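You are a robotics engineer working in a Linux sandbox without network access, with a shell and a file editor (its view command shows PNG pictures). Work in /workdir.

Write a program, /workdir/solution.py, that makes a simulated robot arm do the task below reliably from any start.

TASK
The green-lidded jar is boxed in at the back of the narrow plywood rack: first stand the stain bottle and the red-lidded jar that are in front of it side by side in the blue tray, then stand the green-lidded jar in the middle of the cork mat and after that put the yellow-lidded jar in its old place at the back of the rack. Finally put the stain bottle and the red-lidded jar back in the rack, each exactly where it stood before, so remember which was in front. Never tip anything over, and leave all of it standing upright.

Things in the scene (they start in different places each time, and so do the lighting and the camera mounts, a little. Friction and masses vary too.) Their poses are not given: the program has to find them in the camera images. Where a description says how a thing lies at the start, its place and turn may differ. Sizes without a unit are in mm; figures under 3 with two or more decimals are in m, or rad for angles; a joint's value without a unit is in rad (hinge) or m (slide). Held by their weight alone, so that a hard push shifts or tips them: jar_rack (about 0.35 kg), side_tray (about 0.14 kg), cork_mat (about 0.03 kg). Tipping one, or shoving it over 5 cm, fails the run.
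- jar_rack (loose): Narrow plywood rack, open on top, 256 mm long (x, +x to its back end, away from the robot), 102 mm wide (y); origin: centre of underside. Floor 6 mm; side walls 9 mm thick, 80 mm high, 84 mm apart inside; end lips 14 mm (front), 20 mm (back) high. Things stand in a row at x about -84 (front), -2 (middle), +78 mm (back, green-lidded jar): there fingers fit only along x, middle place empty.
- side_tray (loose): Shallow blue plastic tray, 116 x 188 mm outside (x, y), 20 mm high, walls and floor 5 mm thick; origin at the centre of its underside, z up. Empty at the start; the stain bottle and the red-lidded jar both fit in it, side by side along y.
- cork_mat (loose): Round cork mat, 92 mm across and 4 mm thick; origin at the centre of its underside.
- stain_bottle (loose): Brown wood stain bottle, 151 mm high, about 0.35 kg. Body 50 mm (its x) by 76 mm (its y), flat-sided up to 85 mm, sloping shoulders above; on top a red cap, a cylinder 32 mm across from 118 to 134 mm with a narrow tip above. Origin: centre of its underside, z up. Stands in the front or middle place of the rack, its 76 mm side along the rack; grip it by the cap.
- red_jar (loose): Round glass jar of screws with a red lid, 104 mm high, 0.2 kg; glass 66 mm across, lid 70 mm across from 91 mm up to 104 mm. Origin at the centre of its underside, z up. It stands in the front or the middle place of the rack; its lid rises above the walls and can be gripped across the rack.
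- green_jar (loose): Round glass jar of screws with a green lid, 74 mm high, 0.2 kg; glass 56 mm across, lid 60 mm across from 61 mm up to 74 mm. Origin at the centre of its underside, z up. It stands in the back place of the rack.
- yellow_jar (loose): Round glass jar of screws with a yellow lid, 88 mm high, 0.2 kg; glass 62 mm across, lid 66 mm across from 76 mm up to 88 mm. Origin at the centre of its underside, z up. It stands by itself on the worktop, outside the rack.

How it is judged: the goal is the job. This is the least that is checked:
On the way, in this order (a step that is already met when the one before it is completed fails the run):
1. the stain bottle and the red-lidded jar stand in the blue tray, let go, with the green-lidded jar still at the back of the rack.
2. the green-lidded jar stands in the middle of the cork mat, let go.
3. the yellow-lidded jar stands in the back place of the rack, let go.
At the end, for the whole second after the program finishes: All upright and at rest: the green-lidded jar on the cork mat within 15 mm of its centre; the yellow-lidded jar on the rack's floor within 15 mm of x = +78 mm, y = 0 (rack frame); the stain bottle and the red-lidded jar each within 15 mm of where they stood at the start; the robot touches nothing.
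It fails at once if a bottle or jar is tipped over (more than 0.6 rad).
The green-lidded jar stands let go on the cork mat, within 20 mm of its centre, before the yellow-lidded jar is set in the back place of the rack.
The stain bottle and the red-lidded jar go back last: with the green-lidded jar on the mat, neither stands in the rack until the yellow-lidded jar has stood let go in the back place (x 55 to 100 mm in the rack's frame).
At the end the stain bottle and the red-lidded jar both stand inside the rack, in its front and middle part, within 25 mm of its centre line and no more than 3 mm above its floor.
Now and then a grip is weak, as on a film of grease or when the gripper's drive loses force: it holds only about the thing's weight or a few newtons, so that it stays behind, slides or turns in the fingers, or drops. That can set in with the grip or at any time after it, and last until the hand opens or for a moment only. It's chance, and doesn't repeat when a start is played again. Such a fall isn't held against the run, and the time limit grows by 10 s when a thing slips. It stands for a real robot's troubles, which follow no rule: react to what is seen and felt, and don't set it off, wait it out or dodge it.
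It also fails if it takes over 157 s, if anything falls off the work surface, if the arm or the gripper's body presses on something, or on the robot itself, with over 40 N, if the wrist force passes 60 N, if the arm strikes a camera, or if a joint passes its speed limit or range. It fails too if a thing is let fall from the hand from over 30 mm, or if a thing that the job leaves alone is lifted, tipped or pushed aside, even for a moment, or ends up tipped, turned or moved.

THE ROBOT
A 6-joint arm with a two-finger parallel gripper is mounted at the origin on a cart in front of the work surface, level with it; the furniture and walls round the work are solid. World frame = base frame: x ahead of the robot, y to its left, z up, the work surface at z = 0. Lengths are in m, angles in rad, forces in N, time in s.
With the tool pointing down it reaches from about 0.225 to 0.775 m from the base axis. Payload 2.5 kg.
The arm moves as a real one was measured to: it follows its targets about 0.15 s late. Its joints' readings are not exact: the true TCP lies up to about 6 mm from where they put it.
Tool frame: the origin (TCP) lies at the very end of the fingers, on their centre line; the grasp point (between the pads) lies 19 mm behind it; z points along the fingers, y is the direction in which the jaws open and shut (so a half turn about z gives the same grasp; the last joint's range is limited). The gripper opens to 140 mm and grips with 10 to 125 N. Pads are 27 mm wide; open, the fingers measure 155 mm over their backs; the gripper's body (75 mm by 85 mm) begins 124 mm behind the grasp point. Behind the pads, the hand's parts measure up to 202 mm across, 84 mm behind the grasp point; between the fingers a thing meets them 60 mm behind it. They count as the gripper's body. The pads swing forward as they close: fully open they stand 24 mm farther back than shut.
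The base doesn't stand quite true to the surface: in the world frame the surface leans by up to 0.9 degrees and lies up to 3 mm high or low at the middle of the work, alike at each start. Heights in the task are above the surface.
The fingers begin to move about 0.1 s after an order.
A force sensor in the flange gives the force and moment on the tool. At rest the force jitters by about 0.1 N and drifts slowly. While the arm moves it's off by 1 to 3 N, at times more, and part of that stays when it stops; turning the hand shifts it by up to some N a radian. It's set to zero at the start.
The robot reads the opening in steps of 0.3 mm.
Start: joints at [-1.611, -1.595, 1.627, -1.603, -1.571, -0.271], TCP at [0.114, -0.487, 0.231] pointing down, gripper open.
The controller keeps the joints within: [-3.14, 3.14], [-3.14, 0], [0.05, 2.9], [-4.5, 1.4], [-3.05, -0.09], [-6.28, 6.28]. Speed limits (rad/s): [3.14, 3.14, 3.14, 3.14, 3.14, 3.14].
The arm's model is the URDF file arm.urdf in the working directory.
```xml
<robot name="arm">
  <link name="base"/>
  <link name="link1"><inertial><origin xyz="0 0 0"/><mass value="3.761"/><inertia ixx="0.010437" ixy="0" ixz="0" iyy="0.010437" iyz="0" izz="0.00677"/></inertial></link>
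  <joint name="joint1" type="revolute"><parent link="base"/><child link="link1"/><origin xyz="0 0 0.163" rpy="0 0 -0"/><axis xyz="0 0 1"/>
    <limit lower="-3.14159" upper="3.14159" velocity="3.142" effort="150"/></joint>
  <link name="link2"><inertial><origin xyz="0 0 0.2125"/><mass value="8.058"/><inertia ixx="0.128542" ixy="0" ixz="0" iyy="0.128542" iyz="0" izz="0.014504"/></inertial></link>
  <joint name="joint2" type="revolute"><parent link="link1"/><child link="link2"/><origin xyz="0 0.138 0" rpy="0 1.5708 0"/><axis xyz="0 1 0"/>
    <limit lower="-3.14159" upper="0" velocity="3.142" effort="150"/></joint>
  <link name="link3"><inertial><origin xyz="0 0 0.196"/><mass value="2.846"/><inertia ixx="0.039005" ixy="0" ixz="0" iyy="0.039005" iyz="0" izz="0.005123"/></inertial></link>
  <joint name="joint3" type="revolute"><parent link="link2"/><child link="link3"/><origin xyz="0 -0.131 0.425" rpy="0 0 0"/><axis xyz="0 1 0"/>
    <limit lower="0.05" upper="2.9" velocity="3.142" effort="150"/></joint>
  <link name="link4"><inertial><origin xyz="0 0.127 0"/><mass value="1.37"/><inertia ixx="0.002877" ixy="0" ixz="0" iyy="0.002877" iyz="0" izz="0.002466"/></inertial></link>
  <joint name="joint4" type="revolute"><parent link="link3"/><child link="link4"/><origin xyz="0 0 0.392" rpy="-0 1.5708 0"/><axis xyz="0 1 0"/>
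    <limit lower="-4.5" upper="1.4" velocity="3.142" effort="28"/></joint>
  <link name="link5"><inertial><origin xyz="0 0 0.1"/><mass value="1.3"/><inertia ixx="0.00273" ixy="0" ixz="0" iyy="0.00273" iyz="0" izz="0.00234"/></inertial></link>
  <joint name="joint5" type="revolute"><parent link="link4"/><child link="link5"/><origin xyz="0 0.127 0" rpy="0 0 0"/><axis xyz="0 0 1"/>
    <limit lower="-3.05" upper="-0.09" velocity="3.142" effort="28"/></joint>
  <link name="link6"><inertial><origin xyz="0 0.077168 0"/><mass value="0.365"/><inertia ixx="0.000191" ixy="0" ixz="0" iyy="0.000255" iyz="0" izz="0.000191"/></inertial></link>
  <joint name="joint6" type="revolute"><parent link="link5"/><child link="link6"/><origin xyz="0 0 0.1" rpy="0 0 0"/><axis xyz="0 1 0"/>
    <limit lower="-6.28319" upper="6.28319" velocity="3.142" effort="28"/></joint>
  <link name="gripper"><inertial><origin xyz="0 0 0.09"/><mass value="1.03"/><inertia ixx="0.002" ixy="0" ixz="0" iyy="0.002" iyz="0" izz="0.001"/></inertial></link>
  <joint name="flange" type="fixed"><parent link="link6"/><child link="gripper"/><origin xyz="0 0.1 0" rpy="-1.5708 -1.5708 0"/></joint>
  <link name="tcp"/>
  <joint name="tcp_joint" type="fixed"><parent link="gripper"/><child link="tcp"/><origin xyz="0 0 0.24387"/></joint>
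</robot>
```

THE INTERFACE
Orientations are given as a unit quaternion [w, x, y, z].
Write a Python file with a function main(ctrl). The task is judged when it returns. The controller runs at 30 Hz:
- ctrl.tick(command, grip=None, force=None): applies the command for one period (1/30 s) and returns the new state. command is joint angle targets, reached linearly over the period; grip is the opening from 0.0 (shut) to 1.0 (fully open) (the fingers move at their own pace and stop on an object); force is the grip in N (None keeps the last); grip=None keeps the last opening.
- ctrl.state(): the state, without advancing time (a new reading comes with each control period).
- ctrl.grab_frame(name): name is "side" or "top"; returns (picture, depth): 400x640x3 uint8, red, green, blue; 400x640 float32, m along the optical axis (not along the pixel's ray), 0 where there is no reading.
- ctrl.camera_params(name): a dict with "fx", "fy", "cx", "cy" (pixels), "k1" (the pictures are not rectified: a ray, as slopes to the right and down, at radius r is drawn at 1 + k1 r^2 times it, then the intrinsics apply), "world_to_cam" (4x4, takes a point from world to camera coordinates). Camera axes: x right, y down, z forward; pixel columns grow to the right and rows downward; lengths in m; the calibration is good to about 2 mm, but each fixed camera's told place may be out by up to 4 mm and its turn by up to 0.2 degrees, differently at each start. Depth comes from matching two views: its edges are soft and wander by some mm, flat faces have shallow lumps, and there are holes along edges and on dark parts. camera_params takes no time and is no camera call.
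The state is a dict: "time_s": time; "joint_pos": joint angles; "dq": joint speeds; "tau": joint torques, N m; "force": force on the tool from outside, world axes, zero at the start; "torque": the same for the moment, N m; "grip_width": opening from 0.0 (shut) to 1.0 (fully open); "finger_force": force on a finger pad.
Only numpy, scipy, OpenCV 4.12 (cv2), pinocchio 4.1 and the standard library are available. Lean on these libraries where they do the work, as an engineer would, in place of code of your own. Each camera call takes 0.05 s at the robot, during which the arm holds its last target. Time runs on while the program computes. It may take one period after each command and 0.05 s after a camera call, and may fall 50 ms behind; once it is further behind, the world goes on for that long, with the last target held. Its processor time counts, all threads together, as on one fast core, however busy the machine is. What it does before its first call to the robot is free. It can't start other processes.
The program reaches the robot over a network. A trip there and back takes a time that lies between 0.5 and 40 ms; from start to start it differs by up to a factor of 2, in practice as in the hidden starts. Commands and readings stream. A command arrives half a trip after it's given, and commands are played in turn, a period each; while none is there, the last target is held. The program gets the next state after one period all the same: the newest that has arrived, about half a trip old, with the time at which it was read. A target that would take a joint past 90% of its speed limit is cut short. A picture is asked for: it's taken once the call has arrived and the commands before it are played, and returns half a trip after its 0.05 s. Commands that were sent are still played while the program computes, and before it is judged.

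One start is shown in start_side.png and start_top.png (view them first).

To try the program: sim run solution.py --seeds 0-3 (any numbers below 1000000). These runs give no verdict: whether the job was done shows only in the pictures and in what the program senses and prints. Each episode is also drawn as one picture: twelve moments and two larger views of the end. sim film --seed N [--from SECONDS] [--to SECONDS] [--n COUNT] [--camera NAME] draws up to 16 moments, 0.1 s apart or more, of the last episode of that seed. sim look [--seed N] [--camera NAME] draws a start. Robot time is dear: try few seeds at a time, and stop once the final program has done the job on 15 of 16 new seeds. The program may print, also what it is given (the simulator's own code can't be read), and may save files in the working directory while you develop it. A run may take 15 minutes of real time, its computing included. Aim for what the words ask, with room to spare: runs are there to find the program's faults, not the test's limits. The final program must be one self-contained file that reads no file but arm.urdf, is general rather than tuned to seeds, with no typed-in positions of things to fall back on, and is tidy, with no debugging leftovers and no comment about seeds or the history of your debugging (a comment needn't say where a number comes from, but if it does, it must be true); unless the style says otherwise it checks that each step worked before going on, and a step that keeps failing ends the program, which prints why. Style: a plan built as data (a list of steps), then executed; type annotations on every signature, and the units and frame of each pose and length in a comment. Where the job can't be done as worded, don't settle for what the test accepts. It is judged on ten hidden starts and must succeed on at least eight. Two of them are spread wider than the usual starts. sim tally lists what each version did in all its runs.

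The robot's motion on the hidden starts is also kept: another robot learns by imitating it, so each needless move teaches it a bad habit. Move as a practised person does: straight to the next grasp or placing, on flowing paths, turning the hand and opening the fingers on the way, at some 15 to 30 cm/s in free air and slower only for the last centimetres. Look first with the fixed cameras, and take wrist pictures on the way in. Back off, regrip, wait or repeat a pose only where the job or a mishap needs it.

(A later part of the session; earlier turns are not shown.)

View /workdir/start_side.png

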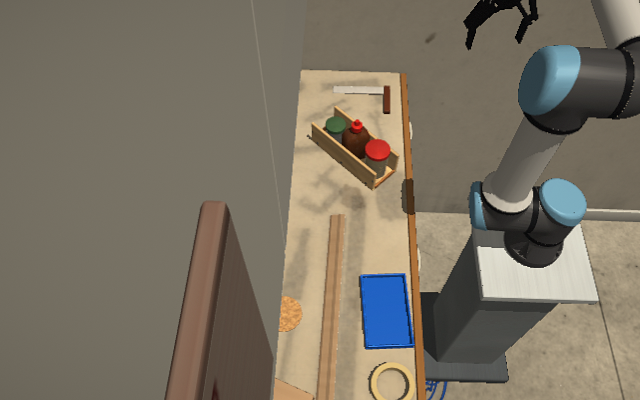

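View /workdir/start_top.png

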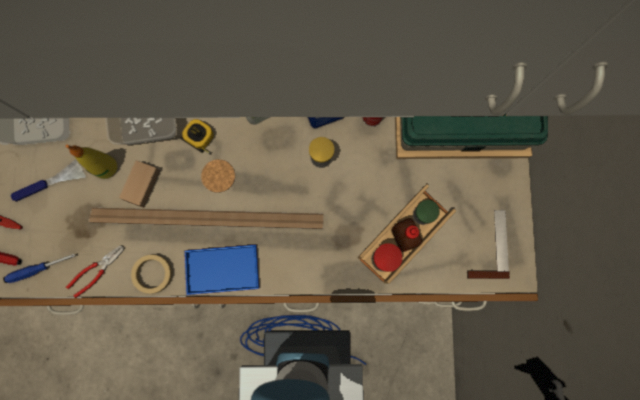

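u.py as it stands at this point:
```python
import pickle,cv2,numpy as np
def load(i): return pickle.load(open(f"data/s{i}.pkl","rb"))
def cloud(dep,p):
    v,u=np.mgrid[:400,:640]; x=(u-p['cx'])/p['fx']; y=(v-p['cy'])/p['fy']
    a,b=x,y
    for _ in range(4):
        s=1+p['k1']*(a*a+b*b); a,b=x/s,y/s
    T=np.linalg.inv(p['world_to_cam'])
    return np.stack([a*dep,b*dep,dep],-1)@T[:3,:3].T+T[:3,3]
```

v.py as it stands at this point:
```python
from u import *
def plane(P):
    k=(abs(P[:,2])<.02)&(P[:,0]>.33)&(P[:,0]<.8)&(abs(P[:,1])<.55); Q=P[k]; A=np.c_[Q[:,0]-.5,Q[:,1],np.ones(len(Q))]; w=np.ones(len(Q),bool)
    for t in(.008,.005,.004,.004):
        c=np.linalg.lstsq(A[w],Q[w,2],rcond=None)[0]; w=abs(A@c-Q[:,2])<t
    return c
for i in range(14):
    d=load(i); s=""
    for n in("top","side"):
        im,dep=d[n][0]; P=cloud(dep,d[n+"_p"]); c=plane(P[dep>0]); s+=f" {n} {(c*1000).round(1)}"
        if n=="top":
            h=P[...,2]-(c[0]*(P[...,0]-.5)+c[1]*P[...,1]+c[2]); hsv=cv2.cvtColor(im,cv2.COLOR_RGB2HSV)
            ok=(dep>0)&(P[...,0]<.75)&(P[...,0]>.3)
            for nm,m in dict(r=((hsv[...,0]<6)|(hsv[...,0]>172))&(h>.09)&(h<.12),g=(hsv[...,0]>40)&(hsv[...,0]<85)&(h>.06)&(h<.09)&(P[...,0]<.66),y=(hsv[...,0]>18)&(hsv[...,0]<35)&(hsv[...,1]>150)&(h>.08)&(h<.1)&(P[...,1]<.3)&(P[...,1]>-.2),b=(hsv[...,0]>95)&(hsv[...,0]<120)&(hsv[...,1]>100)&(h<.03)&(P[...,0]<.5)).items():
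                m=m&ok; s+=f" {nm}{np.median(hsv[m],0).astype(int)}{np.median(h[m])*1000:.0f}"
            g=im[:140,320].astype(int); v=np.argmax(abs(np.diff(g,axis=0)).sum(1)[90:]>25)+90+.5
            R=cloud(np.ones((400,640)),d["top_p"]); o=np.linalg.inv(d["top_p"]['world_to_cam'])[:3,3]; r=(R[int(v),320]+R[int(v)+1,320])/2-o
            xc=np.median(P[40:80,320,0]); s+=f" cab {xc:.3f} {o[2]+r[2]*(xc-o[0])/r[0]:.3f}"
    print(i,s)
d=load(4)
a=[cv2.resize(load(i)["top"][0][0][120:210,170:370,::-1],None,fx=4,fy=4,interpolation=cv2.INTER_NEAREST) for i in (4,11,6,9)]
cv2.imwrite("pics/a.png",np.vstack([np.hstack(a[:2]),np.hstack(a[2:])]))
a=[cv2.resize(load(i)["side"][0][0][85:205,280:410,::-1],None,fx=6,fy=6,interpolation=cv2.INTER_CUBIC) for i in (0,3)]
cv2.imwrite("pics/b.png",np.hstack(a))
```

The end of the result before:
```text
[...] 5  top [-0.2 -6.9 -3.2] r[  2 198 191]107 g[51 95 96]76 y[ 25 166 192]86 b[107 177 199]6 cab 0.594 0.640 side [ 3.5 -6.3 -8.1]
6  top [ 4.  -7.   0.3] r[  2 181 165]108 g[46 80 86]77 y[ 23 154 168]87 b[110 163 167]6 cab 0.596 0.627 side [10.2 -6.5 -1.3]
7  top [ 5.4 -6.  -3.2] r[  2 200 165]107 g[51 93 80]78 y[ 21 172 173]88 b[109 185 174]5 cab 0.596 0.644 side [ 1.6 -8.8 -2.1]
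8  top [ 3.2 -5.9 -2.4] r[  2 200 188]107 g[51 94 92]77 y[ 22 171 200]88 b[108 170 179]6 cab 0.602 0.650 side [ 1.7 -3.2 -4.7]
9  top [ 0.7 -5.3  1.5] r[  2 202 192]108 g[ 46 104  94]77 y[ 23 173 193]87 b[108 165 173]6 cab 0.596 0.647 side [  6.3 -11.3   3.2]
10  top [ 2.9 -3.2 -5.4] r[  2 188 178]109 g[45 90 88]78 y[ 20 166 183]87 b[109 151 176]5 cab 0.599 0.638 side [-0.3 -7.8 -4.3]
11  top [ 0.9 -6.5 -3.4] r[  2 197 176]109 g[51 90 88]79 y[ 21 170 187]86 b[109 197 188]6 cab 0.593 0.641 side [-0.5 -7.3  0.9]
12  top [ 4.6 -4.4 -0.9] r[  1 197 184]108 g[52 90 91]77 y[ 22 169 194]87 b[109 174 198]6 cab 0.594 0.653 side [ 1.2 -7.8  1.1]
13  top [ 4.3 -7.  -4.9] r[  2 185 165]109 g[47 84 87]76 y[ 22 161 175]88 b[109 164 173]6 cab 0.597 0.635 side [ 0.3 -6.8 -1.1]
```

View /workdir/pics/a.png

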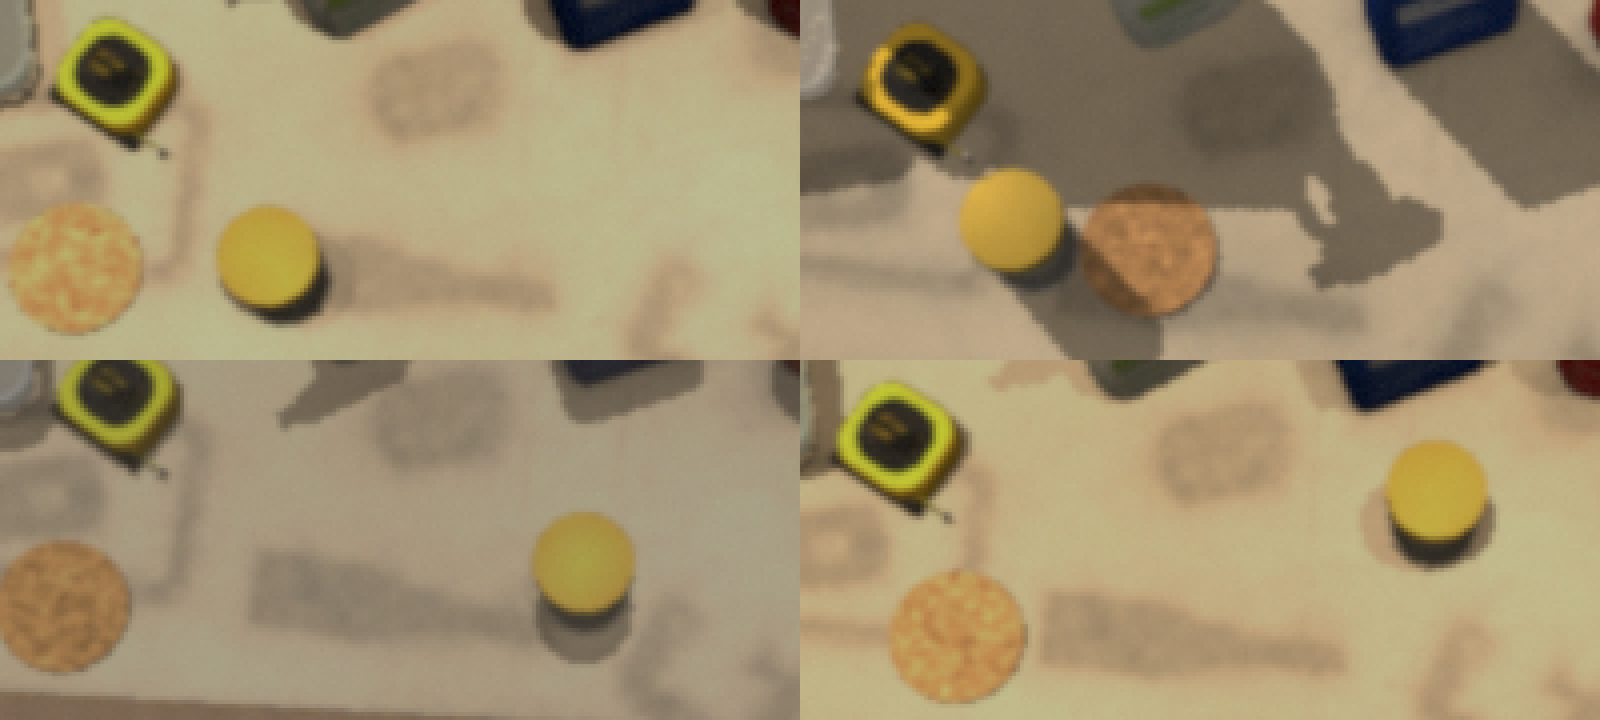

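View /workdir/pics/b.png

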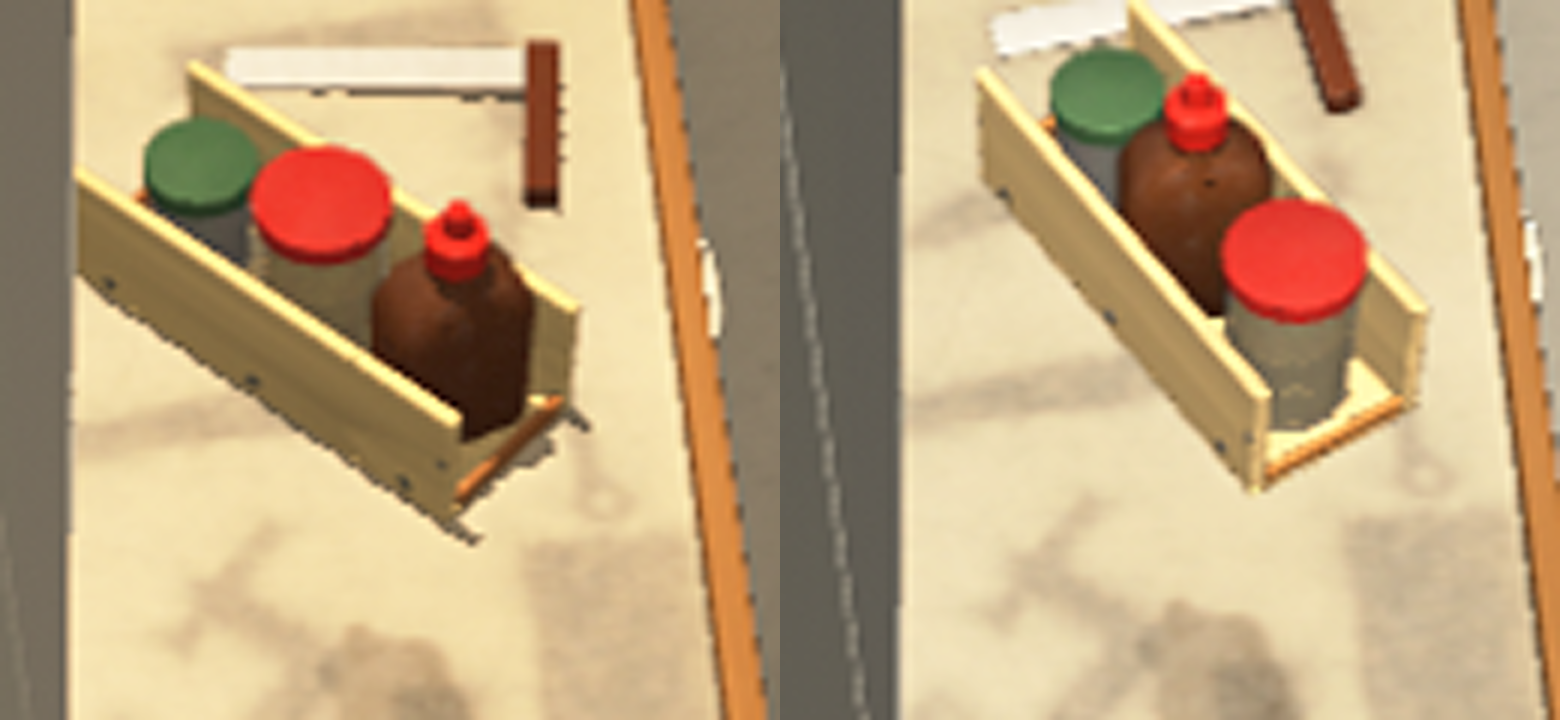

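```bash
cd /workdir; mkdir -p src; cat > src/p1.py <<'E'
"""Swap the jar at the back of a narrow rack, and put back what stood in front of it.

Units are m, rad, N and s throughout.  Frames:
  world  the robot's base frame;
  bench  the world frame levelled to the measured work surface, which is its z = 0;
  rack, tray  as in the task, given as a Frame (place and turn) on the bench.
A pose of the hand is (x, y, z, yaw) in the bench frame: the TCP, pointing straight down,
and the heading of the line along which the jaws open.
"""
from __future__ import annotations

from collections import deque
from dataclasses import dataclass
from typing import Any, Callable, Iterator

import cv2
import numpy as np
import pinocchio as pin
from scipy.optimize import least_squares

Array = np.ndarray


# ---------------------------------------------------------------- the things

@dataclass(frozen=True)
class Thing:
    """A jar or bottle.  Lengths in m; heights from its own underside."""
    name: str
    colour: str                # of the lid or cap
    lid_radius: float
    lid_z: tuple[float, float]  # lower and upper edge of the lid or cap
    height: float
    half_width: float          # of the body, along the jaws
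    half_length: float         # of the body, across the jaws
    tip_z: float               # where the fingertips are when it is gripped
    weight: float              # N, nominal


BOTTLE = Thing("stain bottle", "red", 0.016, (0.118, 0.134), 0.151, 0.025, 0.038, 0.115, 3.4)
RED = Thing("red-lidded jar", "red", 0.035, (0.091, 0.104), 0.104, 0.033, 0.033, 0.083, 2.0)
GREEN = Thing("green-lidded jar", "green", 0.030, (0.061, 0.074), 0.074, 0.028, 0.028, 0.046, 2.0)
YELLOW = Thing("yellow-lidded jar", "yellow", 0.033, (0.076, 0.088), 0.088, 0.031, 0.031, 0.060, 2.0)

# m, each in the fixture's own frame
RACK_HALF_LENGTH, RACK_HALF_INSIDE, RACK_HALF_OUTSIDE = 0.128, 0.042, 0.051
RACK_FLOOR, RACK_WALL, RACK_LIP, RACK_BACK_X = 0.006, 0.080, 0.020, 0.078
TRAY_HALF, TRAY_FLOOR, TRAY_RIM, TRAY_WALL = (0.058, 0.094), 0.005, 0.020, 0.005
MAT_RADIUS, MAT_TOP = 0.046, 0.004

# The part of the bench that is searched and mapped: m, bench frame.
MAP_LOW, MAP_HIGH, CELL = np.array([0.20, -0.62]), np.array([0.86, 0.62]), 0.002


class JobError(Exception):
    """The job can't go on; the message says why."""


def heading(angle: float) -> Array:
    """Unit vector in the plane at `angle` (rad) from x."""
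    return np.array([np.cos(angle), np.sin(angle)])


def nearest_turn(angle: float, near: float) -> float:
    """`angle` plus the half turns that bring it closest to `near` (rad)."""
    return angle + np.pi * round((near - angle) / np.pi)


@dataclass(frozen=True)
class Frame:
    """A place and turn on the bench."""
    xy: Array   # m, bench frame
    yaw: float  # rad, heading of its x axis in the bench frame

    @property
    def axes(self) -> Array:
        """Its x and y axes as rows, bench frame."""
        return np.array([heading(self.yaw), heading(self.yaw + np.pi / 2)])

    def to_bench(self, xy: Any) -> Array:
        return self.xy + np.asarray(xy) @ self.axes

    def to_local(self, xy: Array) -> Array:
        return (xy - self.xy) @ self.axes.T


# ---------------------------------------------------------------- seeing

def levelling(plane: Array) -> Array:
    """4x4 from bench to world, for the surface z = plane . (x, y, 1) (m, world frame)."""
    pose = np.eye(4)
    pose[:3, :3] = pin.exp3(np.array([plane[1], -plane[0], 0.0]))
    pose[2, 3] = plane[2]
    return pose


def in_map(points: Array) -> Array:
    """Which of the points (m, bench frame) lie over the mapped part of the bench."""
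    return np.all((points[..., :2] > MAP_LOW) & (points[..., :2] < MAP_HIGH), axis=-1)


def cell_of(xy: Array) -> Array:
    """Map indices of points (m, bench frame)."""
    last = np.round((MAP_HIGH - MAP_LOW) / CELL).astype(int) - 1
    return np.clip(((xy - MAP_LOW) / CELL).astype(int), 0, last)


# Centres of the map's cells: m, bench frame.
GRID = np.stack(np.meshgrid(*(np.arange(low + CELL / 2, high, CELL) for low, high in zip(MAP_LOW, MAP_HIGH)),
                            indexing="ij"), axis=-1)


class Camera:
    """A fixed camera, levelled on the surface as it sees it in its first picture."""

    def __init__(self, ctrl: Any, name: str) -> None:
        self.ctrl, self.name = ctrl, name
        params = ctrl.camera_params(name)
        self.matrix = np.array([[params["fx"], 0, params["cx"]], [0, params["fy"], params["cy"]], [0, 0, 1]])
        self.distortion = np.array([params["k1"], 0, 0, 0])
        self.pose = np.linalg.inv(params["world_to_cam"])  # camera to world, then camera to bench
        self.picture, self.depth = ctrl.grab_frame(name)
        rows, columns = np.indices(self.depth.shape)
        pixels = np.column_stack([columns.ravel(), rows.ravel()])
        self.slopes = self.slopes_at(pixels).reshape(*self.depth.shape, 3).astype(np.float32)
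        self.digest()
        self.plane = self.fit_surface()  # world frame
        self.pose = np.linalg.inv(levelling(self.plane)) @ self.pose
        self.digest()

    def look(self) -> None:
        """Take a new picture."""
        self.picture, self.depth = self.ctrl.grab_frame(self.name)
        self.digest()

    def digest(self) -> None:
        """Work out each pixel's colour and its point (m, bench frame)."""
        self.hsv = cv2.cvtColor(self.picture, cv2.COLOR_RGB2HSV)
        self.points = cv2.transform(self.slopes * self.depth[..., None], self.pose[:3])
        self.valid = (self.depth > 0) & in_map(self.points)

    def fit_surface(self) -> Array:
        """The work surface as z = plane . (x, y, 1) (m, world frame)."""
        points = self.points[self.valid & (np.abs(self.points[..., 2]) < 0.02)][::3].astype(float)
        basis = np.column_stack([points[:, :2], np.ones(len(points))])
        keep = np.ones(len(points), bool)
        for band in (0.008, 0.005, 0.004, 0.004):
            plane = np.linalg.lstsq(basis[keep], points[keep, 2], rcond=None)[0]
            keep = np.abs(basis @ plane - points[:, 2]) < band
        return plane

    def slopes_at(self, pixels: Array) -> Array:
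        """Rays (right, down, 1) of pixels (column, row), camera frame."""
        flat = cv2.undistortPoints(pixels.astype(float)[:, None], self.matrix, self.distortion)[:, 0]
        return np.column_stack([flat, np.ones(len(flat))])

    def on_level(self, pixels: Array, z: float) -> Array:
        """Where the rays of pixels pass height z: xy (m, bench frame)."""
        rays = self.slopes_at(pixels) @ self.pose[:3, :3].T
        return self.pose[:2, 3] + rays[:, :2] * (z - self.pose[2, 3]) / rays[:, 2:]

    def from_above(self, image: Array, z: float) -> Array:
        """An image redrawn on the map's cells, as if all of it lay at height z (m, bench frame)."""
        local = (np.dstack([GRID, np.full(GRID.shape[:2], z)]) - self.pose[:3, 3]) @ self.pose[:3, :3]
        slopes = local[..., :2] / local[..., 2:]
        slopes *= 1 + self.distortion[0] * np.sum(slopes ** 2, axis=-1, keepdims=True)
        pixels = (slopes * np.diag(self.matrix)[:2] + self.matrix[:2, 2]).astype(np.float32)
        return cv2.remap(image.astype(np.float32), pixels, None, cv2.INTER_LINEAR)

    def patches(self, colour: str) -> Iterator[tuple[Array, Array]]:
        """Each patch of a colour: its outline (pixels) and its points (m, bench frame)."""
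        hue, spread, saturation = {"red": (1, 7, 140), "green": (58, 24, 55),
                                   "yellow": (24, 7, 125), "blue": (108, 10, 100)}[colour]
        off_hue = np.abs((self.hsv[..., 0].astype(int) - hue + 90) % 180 - 90)
        mask = (off_hue <= spread) & (self.hsv[..., 1] >= saturation) & (self.hsv[..., 2] >= 40)
        if colour == "red":  # the bottle's brown is a dark red
            mask &= self.picture[..., 0].astype(int) - self.picture[..., 1] > 70
        mask = cv2.morphologyEx(mask.astype(np.uint8), cv2.MORPH_OPEN, np.ones((3, 3), np.uint8))
        count, labels, stats, _ = cv2.connectedComponentsWithStats(mask, connectivity=4)
        for label in range(1, count):
            patch = labels == label
            if stats[label, cv2.CC_STAT_AREA] >= 40 and np.count_nonzero(patch & self.valid) >= 20:
                outline = cv2.findContours(patch.astype(np.uint8), cv2.RETR_EXTERNAL, cv2.CHAIN_APPROX_NONE)[0][0]
                yield outline[:, 0], self.points[patch & self.valid]


def fit_lid(camera: Camera, outline: Array, thing: Thing, base: float) -> tuple[Array, float, float]:
    """Fit the lid's silhouette to an outline, for a thing that stands at height `base` (m, bench frame).

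    Returns the centre (m, bench frame), the radius (m) and the share of the outline that fits.
    """
    low, high = (camera.on_level(outline, base + z) for z in thing.lid_z)
    along = high - low

    def misfit(guess: Array) -> Array:
        share = np.clip(np.sum((guess[:2] - low) * along, 1) / np.sum(along ** 2, 1), 0, 1)
        return np.linalg.norm(low + share[:, None] * along - guess[:2], axis=1) - guess[2]

    fit = least_squares(misfit, [*(low + along / 2).mean(0), thing.lid_radius], loss="cauchy", f_scale=0.001,
                        x_scale=0.01)
    return fit.x[:2], fit.x[2], float(np.mean(np.abs(fit.fun) < 0.0025))


def find_thing(camera: Camera, thing: Thing, base: float | None = None) -> Array | None:
    """Where the upright thing's underside is (x, y, z: m, bench frame), or None if it isn't seen.

    `base` is the height at which it is known to stand; without it the depth picture tells.
    """
    best, best_share = None, 0.6
    for outline, points in camera.patches(thing.colour):
        seen_base = float(np.median(points[:, 2])) - thing.lid_z[1]
        if not -0.015 < seen_base < 0.035 or np.ptp(points[:, :2], axis=0).max() > 4 * thing.lid_radius + 0.02:
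            continue
        z = seen_base if base is None else base
        xy, radius, share = fit_lid(camera, outline, thing, z)
        if abs(radius - thing.lid_radius) < 0.005 and share > best_share:
            best, best_share = np.array([*xy, z]), share
    return best


def find_rack(camera: Camera, guess: Frame, contents: dict[Thing, Array]) -> Frame:
    """Fit the rack to the tops of its side walls; `contents` are places (m, bench frame) to leave out."""
    points = camera.points[camera.valid & (np.abs(camera.points[..., 2] - RACK_WALL + 0.010) < 0.020)]
    points = points[:, :2].astype(float)
    for thing, place in contents.items():
        points = points[np.linalg.norm(points - place[:2], axis=1) > max(thing.lid_radius, thing.half_width) + 0.005]
    wall_y = (RACK_HALF_INSIDE + RACK_HALF_OUTSIDE) / 2
    rack = guess
    for band in (0.020, 0.010, 0.008, 0.008):
        x, y = rack.to_local(points).T
        on_wall = (np.abs(np.abs(y) - wall_y) < band) & (np.abs(x) < RACK_HALF_LENGTH + 0.025)
        sides = [on_wall & (y > 0), on_wall & (y < 0)]
        if min(side.sum() for side in sides) < 60:
            raise JobError("the rack's walls aren't seen")
        slope, shift = np.mean([np.polyfit(x[side], y[side], 1) for side in sides], axis=0)
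        middle = np.mean([np.percentile(x[side], [1, 99]) for side in sides])
        rack = Frame(rack.to_bench([middle, shift]), rack.yaw + slope)
    return rack


def find_tray(camera: Camera) -> Frame | None:
    """The blue tray, from the outline of its rim."""
    for outline, points in camera.patches("blue"):
        rim = camera.on_level(outline, 0.75 * TRAY_RIM).astype(np.float32)
        centre, size, degrees = cv2.minAreaRect(rim)
        if np.allclose(sorted(size), 2 * np.array(TRAY_HALF), atol=0.015) and np.median(points[:, 2]) < 0.03:
            return Frame(np.array(centre), nearest_turn(np.radians(degrees + (90 if size[0] > size[1] else 0)), 0))
    return None


def find_mat(camera: Camera) -> Array:
    """Centre of the cork mat (m, bench frame): a flat disc that is more orange than what is all round it."""
    colour = np.log(camera.picture + 5.0)
    orange = camera.from_above(colour[..., 0] - colour[..., 2], MAT_TOP)
    flat = camera.from_above(camera.valid & (np.abs(camera.points[..., 2]) < 0.011), MAT_TOP)
    steps = np.arange(-30, 31) * CELL
    radius, angle = np.hypot(steps[:, None], steps), np.arctan2(steps, steps[:, None])

    def mean_over(region: Array) -> tuple[Array, Array]:
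        kernel = region.astype(np.float32) / region.sum()
        cover = cv2.filter2D(flat, -1, kernel)
        return cv2.filter2D(orange * flat, -1, kernel) / np.maximum(cover, 1e-3), cover

    contrasts = []
    for sector in np.arange(6) * np.pi / 3:
        wedge = np.cos(angle - sector) >= np.cos(np.pi / 6)
        inside, inside_cover = mean_over(wedge & (radius < MAT_RADIUS) & (radius > MAT_RADIUS - 0.012))
        outside, outside_cover = mean_over(wedge & (radius > MAT_RADIUS) & (radius < MAT_RADIUS + 0.012))
        contrasts.append(np.where(np.minimum(inside_cover, outside_cover) > 0.3, inside - outside, 0))
    score = np.sort(contrasts, axis=0)[:5].mean(0) * (mean_over(radius < MAT_RADIUS)[1] > 0.7)
    best = np.unravel_index(score.argmax(), score.shape)
    if score[best] < 0.06:
        raise JobError("the cork mat isn't seen")
    find_mat.dbg = score #DBG
    return GRID[best].copy()
E
cat > t1.py <<'E'
import time
from u import load
from src.p1 import *
np.set_printoptions(precision=1,suppress=True,linewidth=200)
class C:
    def __init__(s,d): s.d=d
    def camera_params(s,n): return s.d[n+"_p"]
    def grab_frame(s,n): return s.d[n][0]
for i in range(14):
    c=C(load(i)); t=time.process_time(); top,side=Camera(c,"top"),Camera(c,"side")
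    P={th:find_thing(top,th,0 if th is YELLOW else .006) for th in (BOTTLE,RED,GREEN,YELLOW)}
    S={th:find_thing(side,th,0 if th is YELLOW else .006) for th in P}
    f=min((P[BOTTLE],P[RED]),key=lambda p:-np.linalg.norm(p-P[GREEN])); d=(P[GREEN]-f)[:2]
    r=find_rack(top,Frame((P[GREEN]+f)[:2]/2,np.arctan2(d[1],d[0])),P)
    tr,ts=find_tray(top),find_tray(side); m=find_mat(top); sc=find_mat.dbg
    print(i,"rack",r.xy*1e3,round(np.degrees(r.yaw),1),[r.to_local(P[k][:2])*1e3 for k in(BOTTLE,RED,GREEN)],"Y",P[YELLOW][:2]*1e3,"mat",m*1e3,round(sc.max(),3),round(sc[np.linalg.norm(GRID-m,axis=2)>.04].max(),3),"tray",tr.xy*1e3,round(np.degrees(tr.yaw),1),f"{time.process_time()-t:.2f}s")
    print("     side-top",[None if S[k] is None else (S[k]-P[k])[:2]*1e3 for k in P],(ts.xy-tr.xy)*1e3,round(np.degrees(ts.yaw-tr.yaw),1))
E
python3 t1.py | sed 's/array//g'
```

```text
0 rack [ 515.5 -349.5] -42.8 [([-85.3,  -1.8]), ([-3.2, -0.4]), ([76.9,  0.9])] Y [615.5 194.3] mat [ 707. -117.] 0.4 0.169 tray [417.1  30.1] -1.1 0.92s
     side-top [([ 0.2, -7.8]), ([ 1.5, -7.9]), ([ 1.4, -8.2]), None] [ 2.4 -5.7] -0.3
1 rack [ 466.3 -328.5] -59.9 [([-5.9,  1.5]), ([-86.6,  -1.5]), ([73.1,  3.1])] Y [667.9  38.2] mat [647. 291.] 0.357 0.154 tray [429.2  83.4] 3.0 0.82s
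     side-top [None, ([-4.3,  2.4]), ([-3.,  2.]), None] [-5.8  5.3] 0.3
2 rack [ 544.8 -313.4] -49.6 [([-85.7,   1.7]), ([-2.1, -1.2]), ([74.4,  0.2])] Y [705.5 -95.8] mat [641. 287.] 0.367 0.127 tray [409.5 108.7] -4.7 0.82s
     side-top [([0.6, 4.4]), ([-0.5,  4.4]), ([0.2, 5.4]), None] [1.7 6.6] -0.0
3 rack [ 492.1 -366.6] -58.0 [([-3.9,  3. ]), ([-84.6,   0.7]), ([76.6,  0.2])] Y [666.8 133.1] mat [651. 311.] 0.402 0.149 tray [432.1 168.4] -6.2 0.82s
     side-top [([3.5, 6.2]), ([4. , 6.6]), ([4.5, 6.7]), None] [3.2 7.7] 0.4
4 rack [ 467.8 -182.9] -54.8 [([-5.6,  1.8]), ([-87.7,   2. ]), ([75.8, -2. ])] Y [622.2 161. ] mat [635. 305.] 0.308 0.19 tray [392.5 181.9] -6.2 0.76s
     side-top [None, ([ 1. , -3.2]), ([ 0.8, -2.6]), None] [-0.7  1.4] 0.3
5 rack [ 479.8 -359. ] -58.8 [([-83.8,  -1. ]), ([-2.8,  1.2]), ([74.3,  0.2])] Y [620.1 226.5] mat [669.  59.] 0.389 0.179 tray [425.2  33.9] -4.6 0.84s
     side-top [([  3.7, -10.7]), ([ 6.6, -7.5]), None, None] [4.3 2.2] 0.3
6 rack [ 517.7 -342.8] -53.0 [([-5.1, -1.5]), ([-88.5,   3.2]), ([74.6, -2.4])] Y [641.  -44.8] mat [621. 311.] 0.37 0.138 tray [407.8 113. ] -2.2 0.79s
     side-top [([0.4, 6.2]), ([0.9, 5.1]), ([-0.5,  5.5]), None] [1.6 7.5] -0.4
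7 rack [ 508.3 -213.9] -56.1 [([-4.2,  0.8]), ([-83.5,   0.7]), ([76.5, -0.4])] Y [665.3 167.3] mat [679. -19.] 0.367 0.165 tray [424.5  66.9] 4.5 0.82s
     side-top [None, ([-1.3, -1.4]), None, None] [-1.4  2.1] 0.0
8 rack [ 481.  -258.4] -46.0 [([-83.1,  -1.1]), ([-1.7,  3.7]), ([77.6,  1.6])] Y [708.7 -82.8] mat [673. 189.] 0.352 0.147 tray [437.9 163. ] 5.7 0.90s
     side-top [([-2.7,  3.6]), ([-2.1,  3.2]), None, None] [-5.3  7.6] 0.3
9 rack [ 512.7 -267.3] -45.6 [([-6.3,  0. ]), ([-86.4,   1.3]), ([72.3, -0.4])] Y [701.6 -84.4] mat [631. 239.] 0.342 0.151 tray [423.5 -13.2] -1.5 0.94s
     side-top [([ 0.7, -3.9]), ([ 0.6, -4.2]), None, None] [1.4 1.2] -0.3
10 rack [ 466.8 -317.3] -57.6 [([-2. , -1.3]), ([-85.,  -4.]), ([73.8, -1.9])] Y [665.5 201.1] mat [657.  13.] 0.341 0.121 tray [431.3  -1.4] 4.5 0.79s
     side-top [([-1.5,  2.2]), ([-0.6,  1.6]), None, None] [-1.2  8.7] 0.2
11 rack [ 552.3 -291.5] -59.7 [([-85.2,   4.3]), ([-5.1,  2.3]), ([75.6,  0.4])] Y [650.2 199.9] mat [651. 125.] 0.366 0.185 tray [393.5 148.3] -5.1 0.78s
     side-top [([11.7,  1. ]), ([12. ,  2.7]), ([13.6,  3.3]), ([8.5, 1.4])] [10.8  3.3] 0.2
12 rack [ 530.2 -261.9] -56.9 [([-83.5,  -1.3]), ([-2.4,  2.9]), ([76.5,  0.4])] Y [699.7 150.3] mat [703.  13.] 0.358 0.162 tray [418.6 125.6] -5.5 0.78s
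     side-top [([1.3, 0.5]), ([1.8, 0.6]), ([1.6, 0.9]), None] [-0.8  1.7] 0.5
13 rack [ 528.9 -368. ] -54.8 [([-87. ,   3.2]), ([-1.7,  2.9]), ([78.3, -3.7])] Y [657.1 204.3] mat [651.  35.] 0.352 0.129 tray [408.  148.2] -6.9 0.78s
     side-top [([-6.7,  0.2]), ([-5.6,  1.2]), ([-5.3,  1.5]), None] [-5.8  0.6] 0.0
```

```bash
cd /workdir; python3 - <<'E'
s=open('src/p1.py').read()
s=s.replace("np.array([0.20, -0.62]), np.array([0.86, 0.62])","np.array([0.25, -0.58]), np.array([0.87, 0.58])")
s=s.replace("from scipy.optimize","from scipy.ndimage import gaussian_filter1d\nfrom scipy.optimize")
open('src/p1.py','w').write(s)
E
cat > src/p2.py <<'E'


def clutter_map(camera: Camera) -> Array:
    """Height (m, bench frame) of whatever stands on each cell of the map."""
    overhead = ((camera.points[..., 2] > 0.4) & (camera.depth > 0)).astype(np.uint8)
    hidden = cv2.dilate(overhead, np.ones((13, 13), np.uint8)) > 0
    whole = cv2.erode((camera.depth > 0).astype(np.uint8), np.ones((2, 2), np.uint8)) > 0
    points = camera.points[camera.valid & whole & ~hidden]
    heights = np.zeros(GRID.shape[:2], np.float32)
    np.maximum.at(heights, tuple(cell_of(points[:, :2]).T), points[:, 2])
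    heights = cv2.medianBlur(cv2.dilate(heights, np.ones((3, 3), np.uint8)), 5)
    heights[camera.from_above(hidden, 0.0) > 0.5] = UNSEEN_HEIGHT
    return heights


class Scene:
    """What is known of the bench.  All places are in the bench frame as the top camera has it (m)."""

    def __init__(self, ctrl: Any) -> None:
        self.top, self.side = Camera(ctrl, "top"), Camera(ctrl, "side")
        self.place: dict[Thing, Array] = {}  # x, y, z of each standing thing's underside
        for thing, base in ((BOTTLE, RACK_FLOOR), (RED, RACK_FLOOR), (GREEN, RACK_FLOOR), (YELLOW, 0.0)):
            found = find_thing(self.top, thing, base)
            if found is None:
                raise JobError(f"the {thing.name} isn't seen")
            self.place[thing] = found
        back = self.place[GREEN][:2]
        self.middle, self.front = sorted((BOTTLE, RED), key=lambda t: np.linalg.norm(self.place[t][:2] - back))
        along = back - self.place[self.front][:2]
        self.rack = find_rack(self.top, Frame(back - along / 2, np.arctan2(along[1], along[0])), self.place)
        self.tray, self.mat = find_tray(self.top), find_mat(self.top)
        if self.tray is None:
            raise JobError("the blue tray isn't seen")
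        self.clutter = clutter_map(self.top)
        self.clutter[np.all(np.abs(self.rack.to_local(GRID)) < (RACK_HALF_LENGTH + 0.012, RACK_HALF_OUTSIDE + 0.015),
                            axis=-1)] = 0
        self.clutter[np.linalg.norm(GRID - self.place[YELLOW][:2], axis=-1) < YELLOW.lid_radius + 0.015] = 0

    def side_offset(self) -> Array:
        """How far from the top camera the side camera sees the things in the rack (xy, m)."""
        seen = {thing: find_thing(self.side, thing, RACK_FLOOR) for thing in (BOTTLE, RED, GREEN)}
        offsets = [(at - self.place[thing])[:2] for thing, at in seen.items() if at is not None]
        offsets = [offset for offset in offsets if np.linalg.norm(offset) < 0.025]
        return np.median(offsets, axis=0) if offsets else np.zeros(2)

    def heights(self, without: Thing | None = None) -> Array:
        """The height map (m, bench frame) with the rack, the tray and the standing things drawn in."""
        heights = self.clutter.copy()

        def draw(outline: Array, z: float) -> None:
            mask = np.zeros(heights.shape, np.uint8)
            cv2.fillConvexPoly(mask, cell_of(outline)[:, ::-1].astype(np.int32), 1)
            np.maximum(heights, mask * np.float32(z), out=heights)

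        box = np.array([(1, 1), (1, -1), (-1, -1), (-1, 1)])
        circle = heading(np.linspace(0, 2 * np.pi, 24, endpoint=False)).T
        draw(self.tray.to_bench(box * TRAY_HALF), TRAY_RIM)
        draw(self.rack.to_bench(box * (RACK_HALF_LENGTH, RACK_HALF_OUTSIDE)), RACK_LIP)
        for side in (1, -1):
            wall = box * (RACK_HALF_LENGTH, (RACK_HALF_OUTSIDE - RACK_HALF_INSIDE) / 2)
            draw(self.rack.to_bench(wall + (0, side * (RACK_HALF_OUTSIDE + RACK_HALF_INSIDE) / 2)), RACK_WALL)
        for thing, place in self.place.items():
            if thing is not without:
                draw(place[:2] + circle * thing.half_length, place[2] + thing.lid_z[0] - 0.010)
                draw(place[:2] + circle * thing.lid_radius, place[2] + thing.height)
        return heights


# ---------------------------------------------------------------- paths

def slab(half_along: float, half_across: float, z: float) -> Array:
    """Points filling a level rectangle about the TCP: along the jaws, across them, up (m)."""
    along, across = (np.linspace(-half, half, int(half / 0.003) + 2) for half in (half_along, half_across))
    return np.array(np.meshgrid(along, across, z)).reshape(3, -1).T


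def hand_underside(opening: float, margin: float, held: Thing | None = None) -> Array:
    """The underside of the hand and what it holds, widened by `margin`: points as in slab (m)."""
    parts = [slab(opening / 2 + 0.008 + margin, 0.014 + margin, 0.0),
             slab(opening / 2 + 0.025 + margin, 0.020 + margin, 0.055),
             slab(0.063 + 0.27 * opening + margin, 0.020 + margin, 0.085),
             slab(0.043 + margin, 0.038 + margin, 0.140)]
    if held is not None:
        body = slab(held.half_width + margin, held.half_length + margin, -held.tip_z)
        parts.append(body[np.hypot(body[:, 0], body[:, 1]) < np.hypot(held.half_length, 0.010) + margin])
    return np.vstack(parts)


def lowest_z(heights: Array, pose: Array, underside: Array) -> float:
    """The lowest the TCP can be (m, bench frame) at a pose's place and yaw without touching anything."""
    cells = cell_of(Frame(pose[:2], pose[3]).to_bench(underside[:, :2]))
    return float(np.max(heights[cells[:, 0], cells[:, 1]] - underside[:, 2]))


def upper_hull(s: Array, z: Array) -> Array:
    """The heights of a string pulled taut over the points (s, z)."""
    hull: list[int] = []
    for k in range(len(s)):
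        while len(hull) > 1 and ((z[hull[-1]] - z[hull[-2]]) * (s[k] - s[hull[-2]])
                                 <= (z[k] - z[hull[-2]]) * (s[hull[-1]] - s[hull[-2]])):
            hull.pop()
        hull.append(k)
    return np.interp(s, s[hull], z[hull])


def arch(start: Array, goal: Array, heights: Array, underside: Array) -> Array:
    """Corner poses of a path that rises from `start`, crosses just above everything and comes down on `goal`."""
    share = np.linspace(0, 1, 41)
    poses = start + share[:, None] * (goal - start)
    poses[:, 3] = start[3] + (goal[3] - start[3]) * share ** 2 * (3 - 2 * share)
    needed = np.array([lowest_z(heights, pose, underside) for pose in poses]) + HEADROOM
    needed[0] = max(needed[0], start[2])
    needed[-1] = max(needed[-1], goal[2] + HEADROOM)
    poses[:, 2] = np.minimum(upper_hull(share, needed), max(CEILING, start[2]))
    return np.vstack([start, poses, goal])


def timed(corners: Array, start_speed: float, end_speed: float, speed: float = None) -> Array:
    """Round the corners of a path and return one pose per period.

    The first and last centimetres are run at `start_speed` and `end_speed` (m/s).
    """
    speed = speed or SPEED
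    scale = np.array([1, 1, 1, TURN_LEVER])
    run = np.concatenate([[0], np.cumsum(np.linalg.norm(np.diff(corners * scale, axis=0), axis=1))])
    if run[-1] < 1e-4:
        return corners[-1:]
    count = max(int(run[-1] / 0.001), 10)
    dense = np.column_stack([np.interp(np.linspace(0, run[-1], count), run, axis) for axis in corners.T])
    pad = count - 1
    dense = np.pad(dense, ((pad, pad), (0, 0)), "reflect", reflect_type="odd")
    dense = gaussian_filter1d(dense, min(ROUNDING / 0.001, count / 5), axis=0)[pad:-pad]
    steps = np.diff(dense * scale, axis=0)
    length = np.linalg.norm(steps, axis=1) + 1e-9
    run = np.concatenate([[0], np.cumsum(length)])
    bend = np.linalg.norm(np.diff(steps / length[:, None], axis=0), axis=1) / length[1:]
    limit = np.minimum(speed, np.sqrt(ACCELERATION / (np.pad(bend, 1) + 1e-6)))
    limit[run < SLOW_ZONE] = np.minimum(limit[run < SLOW_ZONE], start_speed)
    limit[run > run[-1] - SLOW_ZONE] = np.minimum(limit[run > run[-1] - SLOW_ZONE], end_speed)
    limit[[0, -1]] = 0
    reach = 2 * ACCELERATION * run
    squared = np.minimum(np.minimum.accumulate(limit ** 2 - reach) + reach,
                         np.minimum.accumulate((limit ** 2 + reach)[::-1])[::-1] - reach)
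    pace = np.sqrt(np.maximum(squared, 0))
    times = np.concatenate([[0], np.cumsum(2 * length / (pace[1:] + pace[:-1]))])
    ticks = np.arange(-1, int(times[-1] / PERIOD) + 4) * PERIOD
    along = gaussian_filter1d(np.interp(ticks, times, run), 1.0, mode="nearest", truncate=2)
    return np.column_stack([np.interp(along, run, axis) for axis in dense.T])


# ---------------------------------------------------------------- the robot

class Robot:
    """The arm and gripper, driven by hand poses (x, y, z, yaw: m and rad, bench frame)."""

    def __init__(self, ctrl: Any) -> None:
        self.ctrl = ctrl
        self.model = pin.buildModelFromUrdf("arm.urdf")
        self.data = self.model.createData()
        self.tcp = self.model.getFrameId("tcp")
        self.bench = pin.SE3.Identity()  # bench to world

    def start(self, plane: Array) -> None:
        """Take over from where the arm stands, over the surface z = plane . (x, y, 1) (m, world frame)."""
        self.bench = pin.SE3(levelling(plane))
        self.state = self.ctrl.state()
        self.joints = np.array(self.state["joint_pos"], float)
        self.target = self.pose_at(self.joints, 0.0)  # the last pose ordered
        self.opening = self.width                     # m, the last opening ordered
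        self.forces: deque[Array] = deque([np.array(self.state["force"])], maxlen=30)

    def pose_at(self, joints: Array, near_yaw: float) -> Array:
        pin.framesForwardKinematics(self.model, self.data, joints)
        tcp = self.bench.actInv(self.data.oMf[self.tcp])
        yaw = np.arctan2(tcp.rotation[1, 1], tcp.rotation[0, 1])
        return np.array([*tcp.translation, near_yaw + (yaw - near_yaw + np.pi) % (2 * np.pi) - np.pi])

    @property
    def pose(self) -> Array:
        """Where the joints' readings put the hand."""
        return self.pose_at(np.array(self.state["joint_pos"], float), self.target[3])

    @property
    def width(self) -> float:
        """The opening as read (m)."""
        return self.state["grip_width"] * MAX_OPENING

    def force(self, periods: int) -> Array:
        """Force on the tool (N, world axes), averaged over the last periods."""
        return np.mean(list(self.forces)[-periods:], axis=0)

    def solve(self, pose: Array) -> Array:
        """Joint angles (rad) for a hand pose, next to the last ones."""
        cos, sin = heading(pose[3])
        goal = self.bench * pin.SE3(np.array([[-sin, cos, 0], [cos, sin, 0], [0, 0, -1.0]]), pose[:3].copy())
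        joints = self.joints
        for _ in range(20):
            pin.framesForwardKinematics(self.model, self.data, joints)
            error = pin.log6(self.data.oMf[self.tcp].actInv(goal)).vector
            if np.linalg.norm(error) < 1e-6:
                return joints
            joints = joints + np.linalg.solve(pin.computeFrameJacobian(self.model, self.data, joints, self.tcp), error)
        raise JobError(f"the arm can't reach {pose[:3].round(3)}")

    def tick(self, pose: Array | None = None, opening: float | None = None) -> None:
        """Order a pose and an opening (m) for one period; None keeps the last."""
        if pose is not None:
            self.joints, self.target = self.solve(pose), pose.copy()
        if opening is not None:
            self.opening = opening
        self.state = self.ctrl.tick(self.joints, float(np.clip(self.opening / MAX_OPENING, 0, 1)), GRIP_FORCE)
        self.forces.append(np.array(self.state["force"]))

    def hold(self, periods: int) -> None:
        for _ in range(periods):
            self.tick()
E
cat > src/c.py <<'E'

PERIOD = 1 / 30       # s
SPEED, ACCELERATION = 0.28, 0.8  # m/s and m/s^2 in free air
SLOW_ZONE = 0.012     # m at either end of a move
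TURN_LEVER = 0.13     # m of path that a turn of 1 rad counts as
ROUNDING = 0.016      # m of path over which corners are smoothed
HEADROOM = 0.020      # m kept above whatever is passed over
CEILING = 0.220       # m, bench frame: with the TCP below it the wrist clears the wall cabinet
UNSEEN_HEIGHT = 0.20  # m, bench frame: assumed where the cabinet hides the bench
MAX_OPENING, GRIP_FORCE = 0.140, 30.0  # m, N
E
cat > src/x1.py <<'E'

def main(ctrl):
    r=Robot(ctrl); s=Scene(ctrl); r.start(.65*s.top.plane+.35*s.side.plane)
    b=.35*s.side_offset(); print("b",b,s.front.name,s.rack)
    def go(goal,op,held=None,v=.06):
        goal[3]=nearest_turn(goal[3],r.target[3])
        p=timed(arch(r.target,goal,s.heights(held),hand_underside(op,.012,held)),.1,v)
        for q in p: r.tick(q,None if held else op)
    def pick(t,yaw):
        ctrl.mark("go "+t.name); op=2*t.lid_radius+.03
        go(np.array([*(s.place[t][:2]+b),s.place[t][2]+t.tip_z,yaw]),op); r.hold(10); ctrl.snap(); ctrl.mark("close "+t.name)
        for w in np.arange(op,2*t.lid_radius-.006,-.001): r.tick(None,w)
        r.tick(None,0); r.hold(8)
    def put(t,at,yaw):
        ctrl.mark("carry "+t.name)
        go(np.array([*(at[:2]+b),at[2]+t.tip_z+.006,yaw]),2*t.lid_radius,t); r.hold(8); ctrl.mark("down "+t.name)
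        f=r.force(4)
        for k in range(30):
            r.tick(r.target-(0,0,.0005,0))
            if r.force(1)[2]-f[2]>3: break
        r.hold(8); ctrl.mark("open "+t.name); r.tick(None,2*t.lid_radius+.03); r.hold(10); s.place[t]=np.array(at)
    home=dict(s.place); ac=s.rack.yaw+np.pi/2
    ty={BOTTLE:s.tray.yaw+np.pi/2,RED:s.tray.yaw}
    for t,sg in((s.front,1),(s.middle,-1)):
        pick(t,ac); put(t,[*s.tray.to_bench([0,sg*(.043 if t is BOTTLE else .036)]),TRAY_FLOOR],ty[t])
    pick(GREEN,s.rack.yaw); put(GREEN,[*s.mat,MAT_TOP],s.rack.yaw)
    pick(YELLOW,s.rack.yaw); put(YELLOW,[*s.rack.to_bench([.078,0]),RACK_FLOOR],s.rack.yaw)
    for t in(s.middle,s.front):
        pick(t,ty[t]); put(t,home[t],ac)
    for q in timed(np.array([r.target,r.target+(0,0,.08,0)]),.1,.2): r.tick(q)
    r.hold(8); ctrl.snap()
E
cat > src/wrap.py <<'E'

import pickle as _pk, time as _t, builtins as _b
class _Log:
    def __init__(s,c): s.c=c; s.rows=[]; s.marks=[]; s.frames=[]; s.par={}
    def tick(s,q,g=None,f=None):
        st=s.c.tick(q,g,f); s.rows.append((np.array(q),g,f,st)); return st
    def state(s): return s.c.state()
    def camera_params(s,n): s.par[n]=s.c.camera_params(n); return s.par[n]
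    def grab_frame(s,n):
        f=s.c.grab_frame(n); s.frames.append((len(s.rows),n,f)); return f
    def snap(s): s.grab_frame("top"); s.grab_frame("side")
    def mark(s,m): s.marks.append((len(s.rows),m))
_main=main
def main(ctrl):
    global LOG
    LOG=L=_Log(ctrl)
    try: _main(L)
    finally:
        n=f"logs/{_t.time_ns()%10**12//10**5}.pkl"; print("log",n)
        _pk.dump(dict(rows=L.rows,marks=L.marks,frames=L.frames,par=L.par),open(n,"wb"))
E
mkdir -p logs; cat src/p1.py src/c.py src/p2.py src/x1.py src/wrap.py > dev.py
cat > t2.py <<'E'
from u import load
from dev import *
class C:
    def __init__(s,d): s.d=d
    def camera_params(s,n): return s.d[n+"_p"]
    def grab_frame(s,n): return s.d[n][0]
o=[]
for i in (0,2,11,8):
    s=Scene(C(load(i))); o.append(cv2.applyColorMap(np.clip(s.heights()[::-1,::-1]/.22*255,0,255).astype(np.uint8),cv2.COLORMAP_TURBO))
cv2.imwrite("pics/a.png",np.vstack([np.hstack(o[:2]),np.hstack(o[2:])]))
E
python3 t2.py
```

View /workdir/pics/a.png

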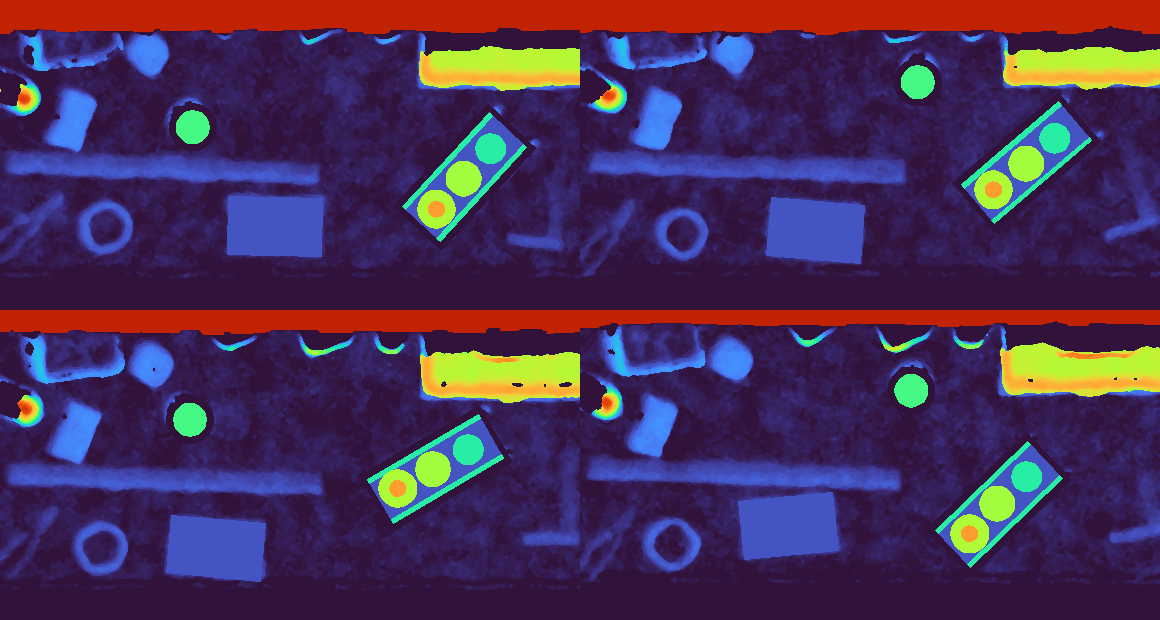

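```bash
cd /workdir; sim run dev.py --seeds 0-1; ls pics logs; python3 -c "import matplotlib; print(1)"
```

```text
seed 0: stopped at 20.71 s: the force at the wrist passed 60 N (20.71 s, 0.26 s of it while the program computed)
  peaks (forces smoothed over 0.04 s; joint_speed as a share of its limit): {'wrist_N': 62.61, 'joint_speed': 0.34}
  printed:
    b [-0.00122305  0.00076918] red-lidded jar Frame(xy=array([ 0.46624613, -0.32852323]), yaw=np.float64(-1.0458120287089916))
    log logs/3831046.pkl
seed 1: stopped at 52.23 s: the force at the wrist passed 60 N (52.23 s, 0.36 s of it while the program computed)
  peaks (forces smoothed over 0.04 s; joint_speed as a share of its limit): {'wrist_N': 64.88, 'joint_speed': 0.39}
  printed:
    b [ 0.00052526 -0.00272126] stain bottle Frame(xy=array([ 0.51547029, -0.34958419]), yaw=np.float64(-0.7463836328852262))
    log logs/4211495.pkl
seed 0 drawn, picture: /workdir/pics/film_16_0.png
seed 1 drawn, picture: /workdir/pics/film_16_1.png
2 run
logs:
3831046.pkl
4211495.pkl

pics:
a.png
b.png
c.png
film_16_0.png
film_16_1.png
look_1.png
sides.png
tops.png
Traceback (most recent call last):
  File "<string>", line 1, in <module>
    import matplotlib; print(1)
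    ^^^^^^^^^^^^^^^^^
ModuleNotFoundError: No module named 'matplotlib'
```

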